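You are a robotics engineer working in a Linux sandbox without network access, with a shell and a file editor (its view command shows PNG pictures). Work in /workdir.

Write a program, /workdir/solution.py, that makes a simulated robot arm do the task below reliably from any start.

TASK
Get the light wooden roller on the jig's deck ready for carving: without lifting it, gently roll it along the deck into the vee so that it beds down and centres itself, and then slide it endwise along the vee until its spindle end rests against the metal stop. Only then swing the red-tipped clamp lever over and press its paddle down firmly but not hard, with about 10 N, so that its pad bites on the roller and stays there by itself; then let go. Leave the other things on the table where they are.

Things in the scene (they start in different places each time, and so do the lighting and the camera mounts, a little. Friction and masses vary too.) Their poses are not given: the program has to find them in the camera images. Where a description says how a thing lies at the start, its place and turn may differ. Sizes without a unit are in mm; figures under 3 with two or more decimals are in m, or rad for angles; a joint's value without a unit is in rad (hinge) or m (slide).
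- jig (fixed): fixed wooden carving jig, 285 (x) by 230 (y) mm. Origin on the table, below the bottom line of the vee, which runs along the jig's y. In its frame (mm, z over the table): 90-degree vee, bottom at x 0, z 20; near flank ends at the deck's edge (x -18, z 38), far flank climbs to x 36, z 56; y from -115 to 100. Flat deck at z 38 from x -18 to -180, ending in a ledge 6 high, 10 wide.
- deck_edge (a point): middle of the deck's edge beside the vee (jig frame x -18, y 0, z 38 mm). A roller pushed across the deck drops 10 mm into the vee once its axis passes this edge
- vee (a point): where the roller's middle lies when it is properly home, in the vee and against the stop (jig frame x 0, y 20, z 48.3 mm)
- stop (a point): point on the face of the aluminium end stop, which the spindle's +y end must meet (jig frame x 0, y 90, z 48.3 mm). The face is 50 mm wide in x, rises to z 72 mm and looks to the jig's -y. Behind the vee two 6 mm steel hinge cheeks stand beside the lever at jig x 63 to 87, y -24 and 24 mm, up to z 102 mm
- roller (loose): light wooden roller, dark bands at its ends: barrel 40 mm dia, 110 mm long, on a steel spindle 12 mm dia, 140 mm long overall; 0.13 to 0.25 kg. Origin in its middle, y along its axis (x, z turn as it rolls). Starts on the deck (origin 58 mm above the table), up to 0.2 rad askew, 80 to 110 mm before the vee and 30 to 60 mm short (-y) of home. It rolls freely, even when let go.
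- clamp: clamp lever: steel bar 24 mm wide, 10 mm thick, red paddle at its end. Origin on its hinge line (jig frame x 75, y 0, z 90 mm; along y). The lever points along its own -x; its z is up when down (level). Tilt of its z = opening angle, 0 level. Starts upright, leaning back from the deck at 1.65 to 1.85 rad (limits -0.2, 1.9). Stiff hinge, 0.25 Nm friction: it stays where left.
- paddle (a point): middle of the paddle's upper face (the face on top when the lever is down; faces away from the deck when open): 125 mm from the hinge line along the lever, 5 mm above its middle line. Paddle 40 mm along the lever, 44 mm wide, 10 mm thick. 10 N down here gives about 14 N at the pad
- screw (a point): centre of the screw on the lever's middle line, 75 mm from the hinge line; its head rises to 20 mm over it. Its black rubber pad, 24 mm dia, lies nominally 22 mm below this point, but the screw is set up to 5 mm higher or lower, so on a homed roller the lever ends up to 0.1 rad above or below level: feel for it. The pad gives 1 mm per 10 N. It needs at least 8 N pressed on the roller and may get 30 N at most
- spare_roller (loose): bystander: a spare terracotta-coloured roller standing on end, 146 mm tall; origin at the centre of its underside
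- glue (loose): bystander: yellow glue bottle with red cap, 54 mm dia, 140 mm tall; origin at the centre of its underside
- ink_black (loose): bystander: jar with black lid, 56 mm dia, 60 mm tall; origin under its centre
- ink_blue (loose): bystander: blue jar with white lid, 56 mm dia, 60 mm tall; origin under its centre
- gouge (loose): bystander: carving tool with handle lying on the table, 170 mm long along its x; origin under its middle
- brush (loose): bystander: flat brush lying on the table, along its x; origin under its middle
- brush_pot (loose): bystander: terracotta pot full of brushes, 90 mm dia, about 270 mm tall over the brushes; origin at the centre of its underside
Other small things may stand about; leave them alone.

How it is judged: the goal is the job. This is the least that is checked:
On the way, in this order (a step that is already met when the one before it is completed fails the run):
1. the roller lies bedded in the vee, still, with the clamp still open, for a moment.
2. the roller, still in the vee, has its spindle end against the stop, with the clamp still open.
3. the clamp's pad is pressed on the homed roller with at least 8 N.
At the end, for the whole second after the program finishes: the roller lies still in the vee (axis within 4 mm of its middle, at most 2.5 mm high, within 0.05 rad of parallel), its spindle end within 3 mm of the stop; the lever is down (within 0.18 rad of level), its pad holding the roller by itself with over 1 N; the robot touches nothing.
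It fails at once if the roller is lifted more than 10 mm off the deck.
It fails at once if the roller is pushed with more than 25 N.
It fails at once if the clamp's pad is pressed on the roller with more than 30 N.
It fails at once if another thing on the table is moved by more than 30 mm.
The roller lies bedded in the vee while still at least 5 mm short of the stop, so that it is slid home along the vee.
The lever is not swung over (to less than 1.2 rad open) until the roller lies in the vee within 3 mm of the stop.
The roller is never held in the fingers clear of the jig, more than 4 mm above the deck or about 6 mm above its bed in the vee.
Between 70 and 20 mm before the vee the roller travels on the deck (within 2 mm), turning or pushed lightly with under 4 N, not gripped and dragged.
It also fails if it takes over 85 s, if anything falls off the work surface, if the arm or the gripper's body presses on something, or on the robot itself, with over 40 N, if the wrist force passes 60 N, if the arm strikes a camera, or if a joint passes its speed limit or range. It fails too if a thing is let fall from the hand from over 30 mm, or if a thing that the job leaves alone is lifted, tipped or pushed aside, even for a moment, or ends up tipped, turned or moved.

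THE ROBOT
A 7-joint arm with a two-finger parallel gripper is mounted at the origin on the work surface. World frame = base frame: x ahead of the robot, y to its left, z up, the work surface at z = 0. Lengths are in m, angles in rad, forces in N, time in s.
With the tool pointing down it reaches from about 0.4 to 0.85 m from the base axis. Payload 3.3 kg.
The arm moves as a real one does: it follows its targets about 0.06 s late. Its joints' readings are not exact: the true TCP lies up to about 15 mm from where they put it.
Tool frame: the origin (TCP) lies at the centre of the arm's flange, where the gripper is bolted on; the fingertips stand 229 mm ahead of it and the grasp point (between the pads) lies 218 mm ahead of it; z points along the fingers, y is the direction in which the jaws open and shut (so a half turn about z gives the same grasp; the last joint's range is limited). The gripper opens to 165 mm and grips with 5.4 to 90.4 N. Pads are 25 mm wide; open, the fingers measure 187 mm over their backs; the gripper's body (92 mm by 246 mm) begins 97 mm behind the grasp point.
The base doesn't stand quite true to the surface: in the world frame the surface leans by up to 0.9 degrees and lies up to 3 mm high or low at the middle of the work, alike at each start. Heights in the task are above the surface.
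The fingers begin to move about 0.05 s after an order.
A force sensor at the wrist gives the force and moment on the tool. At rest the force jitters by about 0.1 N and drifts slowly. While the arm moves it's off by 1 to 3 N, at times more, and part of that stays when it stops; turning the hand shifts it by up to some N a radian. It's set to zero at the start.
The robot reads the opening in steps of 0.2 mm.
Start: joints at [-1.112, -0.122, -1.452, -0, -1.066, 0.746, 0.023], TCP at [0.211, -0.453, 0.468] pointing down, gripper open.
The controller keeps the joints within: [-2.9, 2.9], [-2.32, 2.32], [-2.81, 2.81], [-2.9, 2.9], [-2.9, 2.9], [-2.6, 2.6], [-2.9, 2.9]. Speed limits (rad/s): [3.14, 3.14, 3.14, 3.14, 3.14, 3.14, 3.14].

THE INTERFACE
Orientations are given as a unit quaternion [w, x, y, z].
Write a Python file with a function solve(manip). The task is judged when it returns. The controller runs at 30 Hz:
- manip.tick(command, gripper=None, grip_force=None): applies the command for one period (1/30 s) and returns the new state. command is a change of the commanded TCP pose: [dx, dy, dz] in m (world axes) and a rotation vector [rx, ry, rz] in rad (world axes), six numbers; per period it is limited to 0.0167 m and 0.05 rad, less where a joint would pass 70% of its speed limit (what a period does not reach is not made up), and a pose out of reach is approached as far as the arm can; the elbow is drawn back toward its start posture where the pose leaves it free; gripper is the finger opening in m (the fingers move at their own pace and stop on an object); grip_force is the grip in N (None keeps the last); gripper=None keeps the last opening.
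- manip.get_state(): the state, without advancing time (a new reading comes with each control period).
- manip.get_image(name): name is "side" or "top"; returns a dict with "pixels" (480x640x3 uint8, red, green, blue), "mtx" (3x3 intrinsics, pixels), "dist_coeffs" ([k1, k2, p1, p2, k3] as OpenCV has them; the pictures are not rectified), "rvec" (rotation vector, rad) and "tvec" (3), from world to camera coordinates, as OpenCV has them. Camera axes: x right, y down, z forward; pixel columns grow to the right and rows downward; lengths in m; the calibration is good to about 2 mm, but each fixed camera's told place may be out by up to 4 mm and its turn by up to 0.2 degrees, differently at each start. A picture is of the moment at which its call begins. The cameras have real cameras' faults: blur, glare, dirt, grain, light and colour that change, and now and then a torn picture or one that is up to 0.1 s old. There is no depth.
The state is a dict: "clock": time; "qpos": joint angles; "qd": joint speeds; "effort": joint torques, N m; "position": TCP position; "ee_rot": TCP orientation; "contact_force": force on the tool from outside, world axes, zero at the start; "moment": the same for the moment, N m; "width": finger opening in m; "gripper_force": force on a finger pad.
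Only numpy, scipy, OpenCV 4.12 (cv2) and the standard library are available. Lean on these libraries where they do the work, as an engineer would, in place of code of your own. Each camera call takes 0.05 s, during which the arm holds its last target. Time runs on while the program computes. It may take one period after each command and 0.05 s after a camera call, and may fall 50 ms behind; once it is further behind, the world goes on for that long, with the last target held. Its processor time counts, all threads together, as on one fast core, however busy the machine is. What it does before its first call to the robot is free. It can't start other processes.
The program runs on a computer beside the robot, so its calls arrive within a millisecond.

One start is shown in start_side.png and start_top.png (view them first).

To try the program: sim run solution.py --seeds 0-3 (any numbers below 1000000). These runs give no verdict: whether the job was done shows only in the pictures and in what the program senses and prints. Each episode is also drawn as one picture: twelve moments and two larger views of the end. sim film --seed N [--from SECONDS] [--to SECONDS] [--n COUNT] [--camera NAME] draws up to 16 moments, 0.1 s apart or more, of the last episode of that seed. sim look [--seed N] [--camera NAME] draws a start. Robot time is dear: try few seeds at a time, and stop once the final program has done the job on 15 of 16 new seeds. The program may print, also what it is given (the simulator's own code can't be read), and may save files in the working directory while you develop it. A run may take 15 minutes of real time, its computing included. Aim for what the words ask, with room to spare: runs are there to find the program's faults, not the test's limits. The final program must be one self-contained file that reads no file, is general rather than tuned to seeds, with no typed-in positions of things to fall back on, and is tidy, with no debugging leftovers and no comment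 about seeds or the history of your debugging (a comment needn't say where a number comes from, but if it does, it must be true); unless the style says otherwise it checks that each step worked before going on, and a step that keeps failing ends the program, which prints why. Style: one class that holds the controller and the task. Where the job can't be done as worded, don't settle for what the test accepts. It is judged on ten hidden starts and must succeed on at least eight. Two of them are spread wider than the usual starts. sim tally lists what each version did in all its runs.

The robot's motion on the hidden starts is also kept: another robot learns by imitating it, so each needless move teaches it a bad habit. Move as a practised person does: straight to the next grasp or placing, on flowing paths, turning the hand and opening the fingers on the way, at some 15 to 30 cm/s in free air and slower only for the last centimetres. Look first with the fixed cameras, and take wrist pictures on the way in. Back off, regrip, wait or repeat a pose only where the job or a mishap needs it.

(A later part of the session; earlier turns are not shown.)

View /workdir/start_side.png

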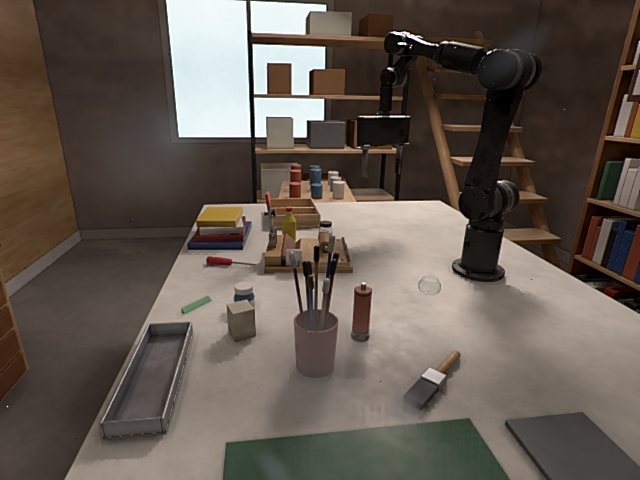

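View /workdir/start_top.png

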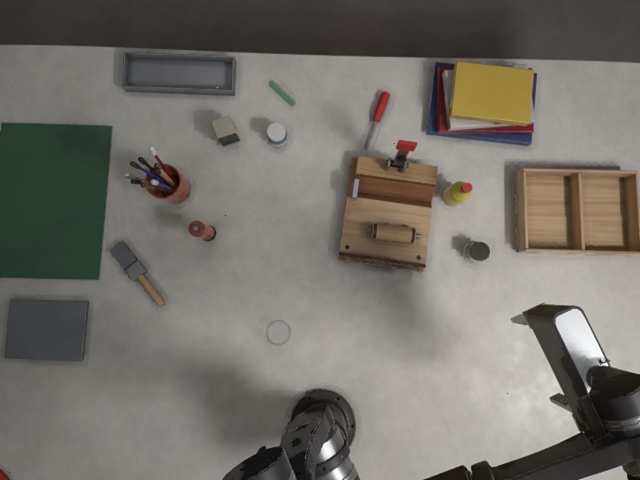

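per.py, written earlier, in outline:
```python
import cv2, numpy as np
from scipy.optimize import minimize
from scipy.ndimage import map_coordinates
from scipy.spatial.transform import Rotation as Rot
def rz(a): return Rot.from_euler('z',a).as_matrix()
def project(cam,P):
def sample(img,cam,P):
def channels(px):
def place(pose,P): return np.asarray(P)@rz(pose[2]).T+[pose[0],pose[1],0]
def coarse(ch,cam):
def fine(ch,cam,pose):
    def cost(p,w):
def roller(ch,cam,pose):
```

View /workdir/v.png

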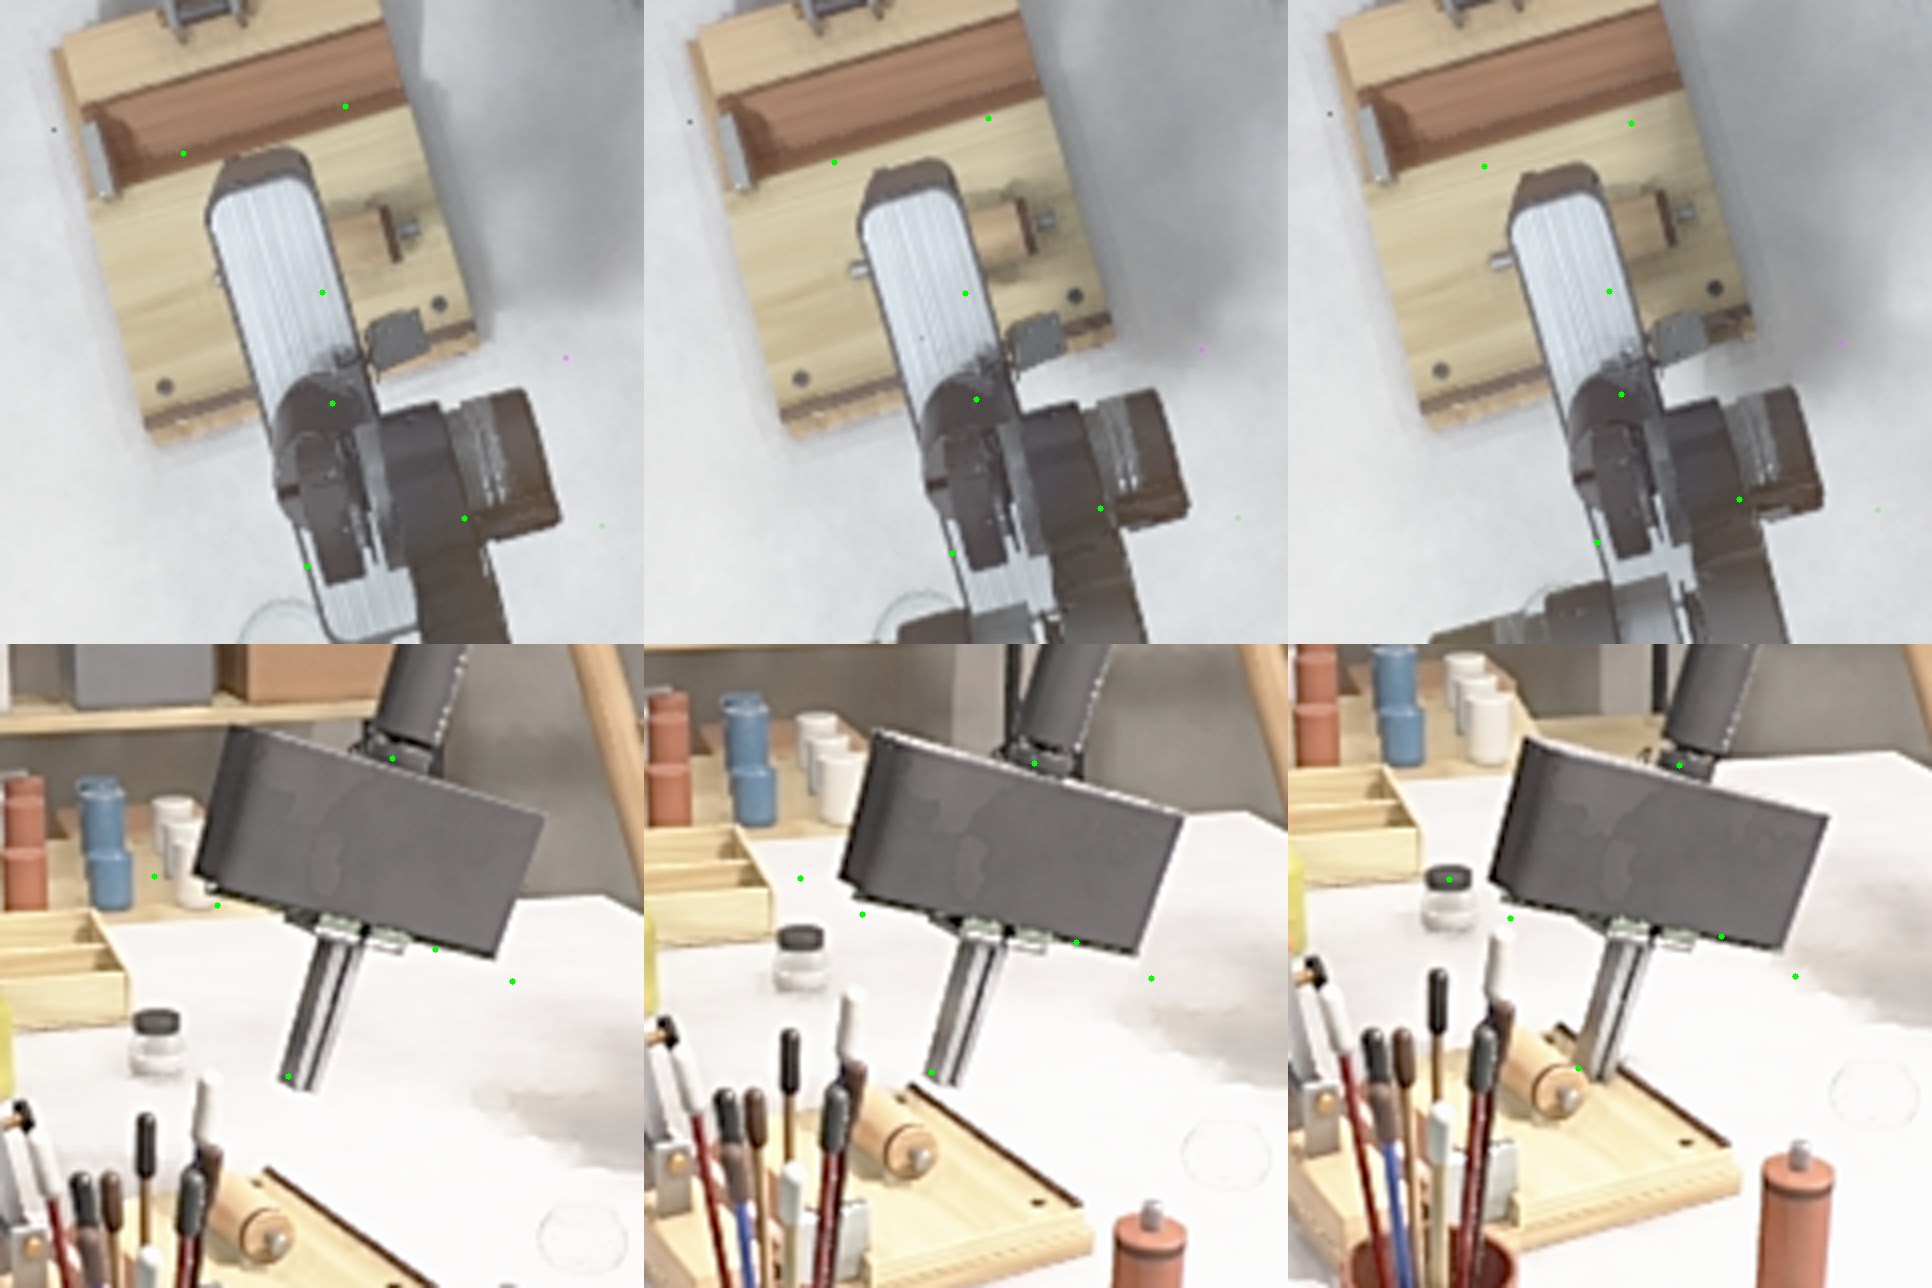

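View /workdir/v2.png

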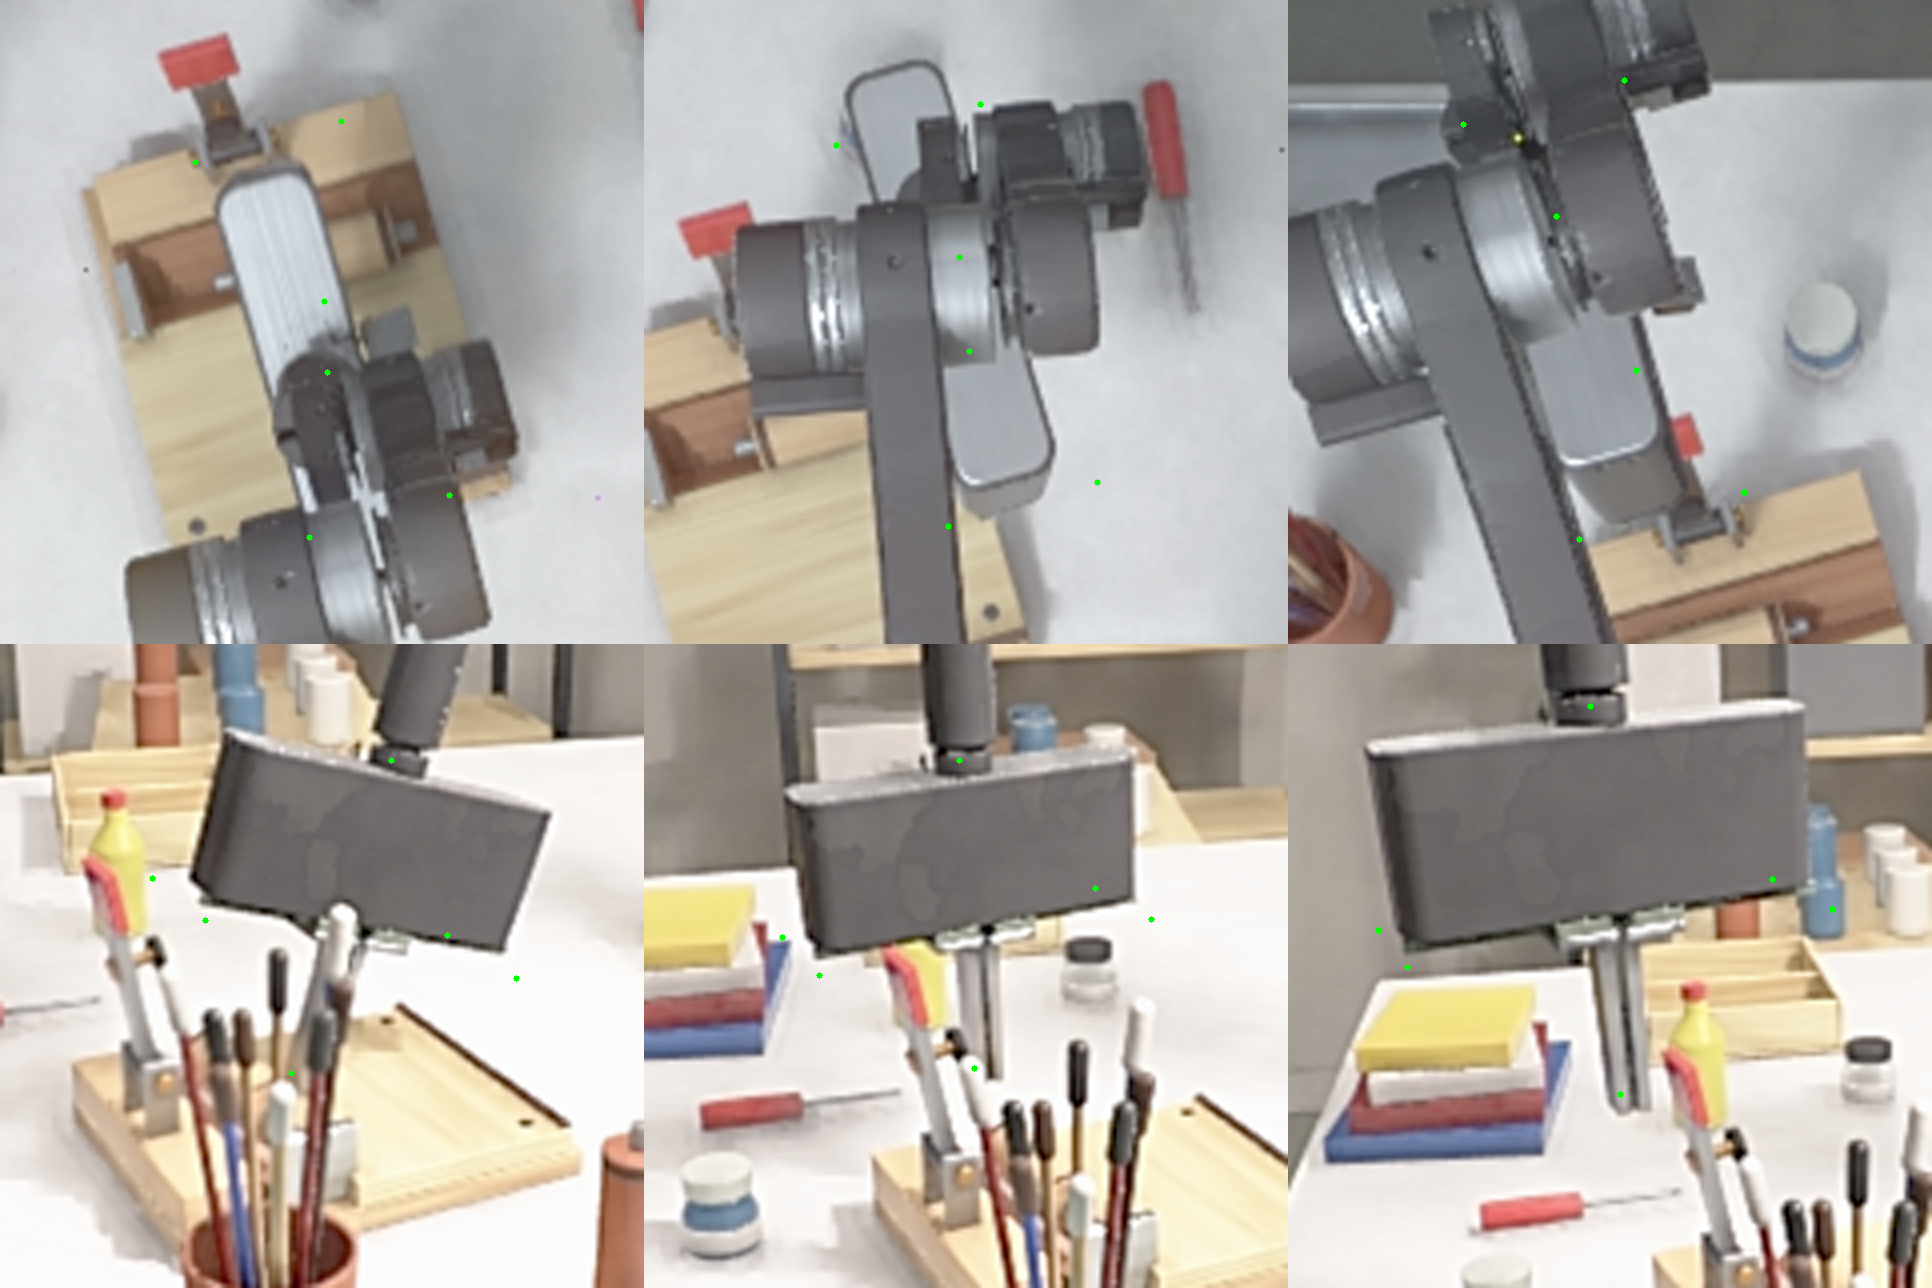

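```bash
cd /workdir; cat > v3.py <<'E'
import pickle
from per import *
out=[]
for f,names in(('data/f_33630.pkl',('high','hover','touch','pushed','end')),('data/e_33630.pkl',('high',))):
  d=pickle.load(open(f,'rb'));q=d['q'];off=rz(q[2])@np.array([-.010,.009,-.004])
  for p in d['pics']:
    if p['name'] not in names: continue
    s=p['state'];R=Rot.from_quat(s['ee_rot'],scalar_first=True);k=p['top']
    Y,X=np.meshgrid(.18-np.arange(1080)/3000,.05-np.arange(300)/3000,indexing='ij')
    P=R.apply(np.stack([X,Y,0*X+.010],-1).reshape(-1,3))+s['position']+off
    o=cv2.remap(k['pixels'][...,::-1].copy(),project(k,P).reshape(1080,300,2).astype(np.float32),None,cv2.INTER_CUBIC)
    for y in(-.12,0,.12): cv2.line(o,(0,int((.18-y)*3000)),(15,int((.18-y)*3000)),(0,255,0))
    for x in(-.03,0,.03): cv2.line(o,(int((.05-x)*3000),330),(int((.05-x)*3000),350),(0,255,0))
    out.append(o)
cv2.imwrite('v.png',np.hstack(out))
E
python3 v3.py; mkdir -p looks; time (for s in $(seq 100 169); do f=$(sim look --seed $s --camera top | awk '{print $2}'); mv $f looks/$s.png; done); ls looks | wc -l
```

View /workdir/v.png

```text
70

real	7m3.546s
user	0m3.087s
sys	0m1.596s
```

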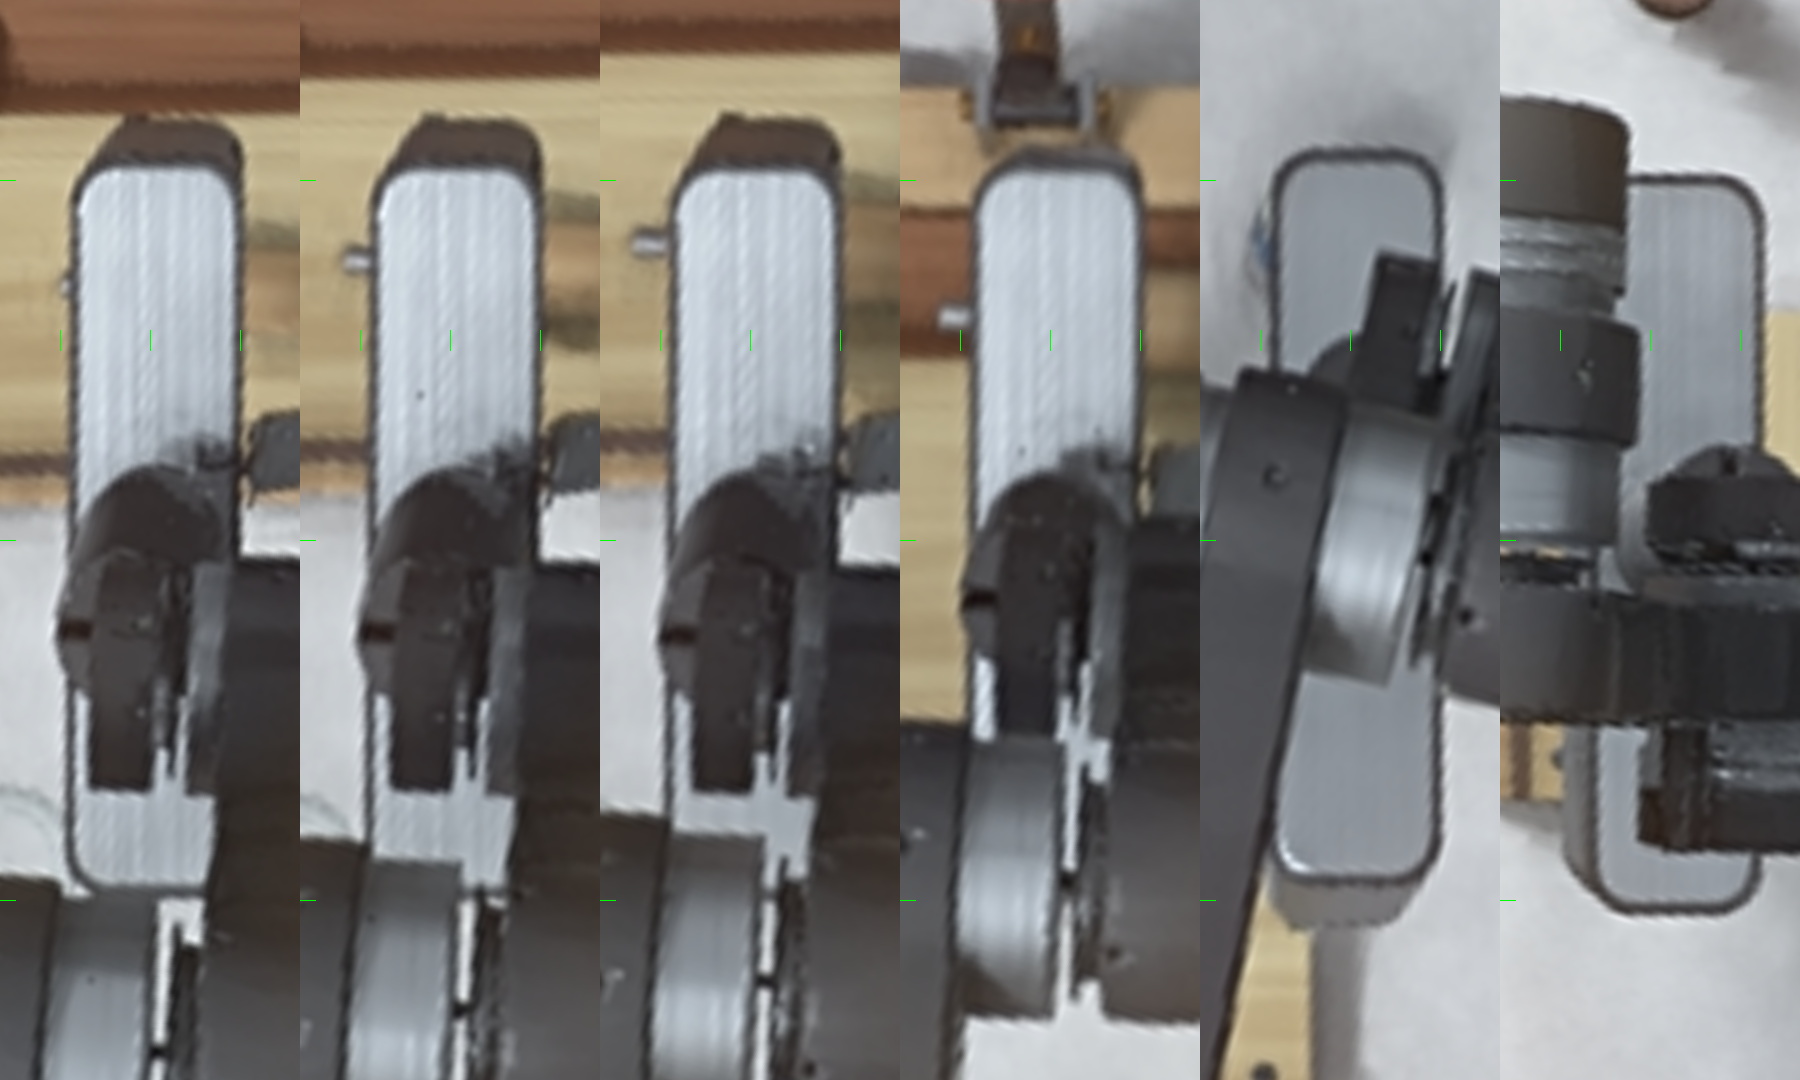

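```bash
cd /workdir; cat > v3.py <<'E'
import pickle
from per import *
out=[]
d=pickle.load(open('data/f_33630.pkl','rb'));q=d['q'];off=rz(q[2])@np.array([-.002,.007,-.004])
for p in d['pics']:
    if p['name'] not in ('high','hover','end','lever'): continue
    s=p['state'];R=Rot.from_quat(s['ee_rot'],scalar_first=True);k=p['side']
    Z,Y=np.meshgrid(-.02+np.arange(810)/3000,.15-np.arange(900)/3000,indexing='ij')
    P=R.apply(np.stack([np.where(Z<.123,.029,.0125),Y,Z],-1).reshape(-1,3))+s['position']+off
    o=cv2.remap(k['pixels'][...,::-1].copy(),project(k,P).reshape(810,900,2).astype(np.float32),None,cv2.INTER_CUBIC)
    out.append(o)
cv2.imwrite('v.png',np.vstack([np.hstack(out[:2]),np.hstack(out[2:])]))
E
python3 v3.py; cat > v4.py <<'E'
import pickle,glob
from per import *
k=pickle.load(open('data/g0_12587.pkl','rb'))['top'][0]
out=[]
for f in sorted(glob.glob('looks/*.png')):
    im=cv2.imread(f)[...,::-1];ch=channels(im);p,s=coarse(ch,k);q,s2=fine(ch,k,p);r,s3=roller(ch,k,q)
    print(f,q.round(3),(r*[1e3,1e3,1]).round(2),round(r[1]*1e3-r[0]*1e3*r[2]),round(s,2),round(s2,2),round(s3,2))
    G=np.stack(np.meshgrid(.2-np.arange(220)*.002,.22-np.arange(240)*.002,[.038],indexing='ij'),-1)[:,:,0]
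    o=cv2.remap(im[...,::-1].copy(),project(k,place(q,G)).astype(np.float32),None,cv2.INTER_LINEAR)
    for y in(-.0495,.0495):cv2.circle(o,(int((.22-r[1]-y)/.002),int((.2-r[0]+y*r[2])/.002)),2,(0,255,0),-1)
    out.append(o)
cv2.imwrite('v2.png',np.vstack([np.hstack(out[i:i+8]) for i in range(0,64,8)]))
E
python3 v4.py
```

View /workdir/v.png

View /workdir/v2.png

```text
looks/100.png [ 0.612 -0.058 -0.258] [-83.   -22.     0.15] -10 1.34 0.53 0.86
looks/101.png [ 0.619 -0.06   0.04 ] [-1.05e+02 -1.20e+01 -5.00e-02] -17 1.29 0.42 0.87
looks/102.png [ 0.518  0.037 -0.103] [-8.9e+01 -2.6e+01  3.0e-02] -24 1.34 0.36 0.82
looks/103.png [ 0.549 -0.137  0.224] [-8.5e+01 -3.8e+01  5.0e-02] -34 1.42 0.51 0.89
looks/104.png [ 0.583  0.005 -0.236] [-1.01e+02 -1.80e+01 -2.00e-02] -21 1.32 0.49 0.83
looks/105.png [ 0.538 -0.006 -0.01 ] [-9.9e+01 -3.4e+01  3.0e-02] -32 1.34 0.4 0.89
looks/106.png [ 0.56  -0.047  0.242] [-107.   -18.    -0.2] -39 1.3 0.47 0.86
looks/107.png [ 0.577 -0.033  0.136] [-97.  -40.    0.2] -21 1.36 0.41 0.85
looks/108.png [ 0.523 -0.039 -0.121] [-105.    -38.      0.15] -22 1.34 0.38 0.91
looks/109.png [ 0.589  0.012 -0.132] [-93. -36.   0.] -36 1.38 0.49 0.86
looks/110.png [ 0.536  0.073 -0.001] [-1.03e+02 -1.40e+01  8.00e-02] -6 1.36 0.42 0.84
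looks/111.png [ 0.561 -0.054  0.102] [-87.  -38.    0.2] -21 1.28 0.44 0.76
looks/112.png [ 0.616  0.028 -0.307] [-1.09e+02 -2.40e+01 -1.00e-01] -35 1.33 0.41 0.88
looks/113.png [ 0.557 -0.076  0.061] [-99.   -10.    -0.12] -22 1.27 0.38 0.83
looks/114.png [ 0.599 -0.107  0.1  ] [-95. -22.   0.] -22 1.28 0.41 0.89
looks/115.png [ 0.581 -0.046  0.208] [-1.13e+02 -3.60e+01 -5.00e-02] -42 1.16 0.24 0.83
looks/116.png [0.627 0.09  0.295] [-9.9e+01 -2.2e+01  3.0e-02] -20 1.28 0.32 0.82
looks/117.png [ 0.58   0.027 -0.085] [-9.5e+01 -3.2e+01 -5.0e-02] -37 1.27 0.44 0.89
looks/118.png [ 0.505  0.17  -0.148] [-95.   -36.     0.18] -19 1.12 0.4 0.76
looks/119.png [ 0.606 -0.072 -0.215] [-89.  -40.   -0.2] -58 1.37 0.48 0.87
looks/120.png [ 0.557 -0.122  0.102] [-9.3e+01 -2.6e+01 -5.0e-02] -31 1.3 0.34 0.81
looks/121.png [ 0.516 -0.103  0.061] [-9.3e+01 -1.8e+01 -5.0e-02] -23 1.33 0.45 0.81
looks/122.png [ 0.623  0.013 -0.156] [-87.   -24.    -0.17] -39 1.31 0.36 0.81
looks/123.png [ 0.575 -0.174 -0.195] [-1.03e+02 -2.00e+01 -7.00e-02] -28 1.12 0.19 0.71
looks/124.png [ 0.518 -0.046  0.151] [-9.3e+01 -1.2e+01  3.0e-02] -10 1.3 0.5 0.84
looks/125.png [ 0.563 -0.116 -0.172] [-109.    -18.      0.15] -2 1.4 0.43 0.89
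looks/126.png [0.629 0.108 0.298] [-107.    -36.      0.18] -17 1.3 0.35 0.78
looks/127.png [ 0.51  -0.029  0.231] [-101.    -24.      0.13] -11 1.39 0.35 0.86
looks/128.png [ 0.632 -0.054 -0.06 ] [-109.    -24.      0.13] -10 1.28 0.46 0.88
looks/129.png [ 0.488 -0.087  0.254] [-8.9e+01 -1.8e+01 -7.0e-02] -25 1.28 0.42 0.84
looks/130.png [ 0.478 -0.123 -0.073] [-87. -28.   0.] -28 1.25 0.35 0.78
looks/131.png [ 0.607 -0.114 -0.226] [-1.09e+02 -1.20e+01  3.00e-02] -9 1.32 0.53 0.88
looks/132.png [0.58  0.084 0.249] [-87.   -22.     0.18] -7 1.29 0.42 0.86
looks/133.png [0.543 0.087 0.051] [-93.   -32.     0.15] -18 1.33 0.42 0.8
looks/134.png [ 0.617 -0.014 -0.271] [-1.07e+02 -2.00e+01 -2.00e-02] -23 1.19 0.4 0.82
looks/135.png [ 0.508  0.095 -0.273] [-91.   -26.    -0.15] -40 1.28 0.48 0.83
looks/136.png [ 0.538 -0.022 -0.075] [-87.   -26.    -0.12] -37 1.29 0.45 0.89
looks/137.png [ 0.575 -0.043  0.09 ] [-9.7e+01 -2.6e+01 -7.0e-02] -33 1.3 0.35 0.81
looks/138.png [0.612 0.074 0.276] [-85.   -22.    -0.12] -33 1.19 0.4 0.83
looks/139.png [ 0.603  0.108 -0.29 ] [-83.  -36.   -0.1] -44 1.35 0.34 0.81
looks/140.png [ 0.603 -0.006 -0.172] [-95.   -24.    -0.12] -36 1.21 0.4 0.85
looks/141.png [ 0.6   -0.009 -0.196] [-97.  -20.   -0.1] -30 1.35 0.5 0.84
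looks/142.png [ 0.561 -0.034  0.283] [-91.  -12.   -0.1] -21 1.26 0.43 0.85
looks/143.png [0.524 0.035 0.104] [-91.   -14.    -0.15] -28 1.39 0.5 0.9
looks/144.png [ 0.55  -0.095 -0.233] [-103.    -40.      0.13] -27 1.37 0.53 0.9
looks/145.png [ 0.507 -0.091 -0.166] [-85.  -20.    0.1] -11 1.31 0.44 0.85
looks/146.png [ 0.601 -0.013 -0.101] [-8.5e+01 -3.6e+01  8.0e-02] -30 1.31 0.39 0.86
looks/147.png [0.556 0.094 0.038] [-8.7e+01 -3.2e+01  8.0e-02] -25 1.3 0.47 0.86
looks/148.png [0.546 0.07  0.124] [-99.  -12.   -0.1] -22 1.24 0.43 0.88
looks/149.png [ 0.592 -0.125  0.12 ] [-97.  -36.    0.2] -17 1.29 0.47 0.8
looks/150.png [ 0.573  0.158 -0.127] [-91.   -18.    -0.15] -32 1.23 0.29 0.83
looks/151.png [ 0.544 -0.147  0.078] [-93.  -28.    0.2] -9 1.24 0.27 0.66
looks/152.png [0.547 0.013 0.042] [-9.3e+01 -1.8e+01 -2.0e-02] -20 1.1 0.31 0.78
looks/153.png [0.533 0.082 0.194] [-9.9e+01 -1.4e+01  3.0e-02] -12 1.37 0.37 0.86
looks/154.png [ 0.494 -0.059 -0.197] [-85.   -40.     0.15] -27 1.23 0.43 0.84
looks/155.png [0.55  0.123 0.073] [-105.    -20.      0.15] -4 1.29 0.43 0.83
looks/156.png [ 0.593 -0.17  -0.234] [-1.03e+02 -1.80e+01  8.00e-02] -10 1.29 0.37 0.75
looks/157.png [ 0.531 -0.026 -0.193] [-99.  -14.    0.1] -4 1.35 0.51 0.8
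looks/158.png [0.53  0.019 0.055] [-87.  -10.    0.2] 7 1.3 0.39 0.86
looks/159.png [ 0.523 -0.103 -0.121] [-81.   -30.     0.18] -16 1.33 0.37 0.8
looks/160.png [ 0.593 -0.024  0.057] [-93.  -30.   -0.2] -49 1.16 0.34 0.77
looks/161.png [ 0.555 -0.067 -0.132] [-93.  -36.   -0.1] -45 1.39 0.36 0.87
looks/162.png [ 0.556 -0.121  0.153] [-1.09e+02 -2.40e+01 -1.00e-01] -35 1.29 0.41 0.78
looks/163.png [ 0.631 -0.032  0.2  ] [-105.    -24.     -0.17] -42 1.28 0.43 0.86
looks/164.png [ 0.637 -0.123 -0.212] [-109.    -10.     -0.17] -29 1.28 0.48 0.85
looks/165.png [ 0.545 -0.103  0.238] [-87.   -38.     0.18] -23 1.4 0.42 0.85
looks/166.png [ 0.491 -0.146 -0.191] [-83.   -20.    -0.15] -32 1.27 0.46 0.77
looks/167.png [ 0.51  -0.082 -0.207] [-87.   -30.     0.13] -19 1.29 0.43 0.79
looks/168.png [0.538 0.016 0.169] [-9.3e+01 -3.0e+01 -2.0e-02] -32 1.37 0.4 0.88
looks/169.png [0.567 0.082 0.115] [-1.05e+02 -3.40e+01  8.00e-02] -26 1.29 0.47 0.8
```

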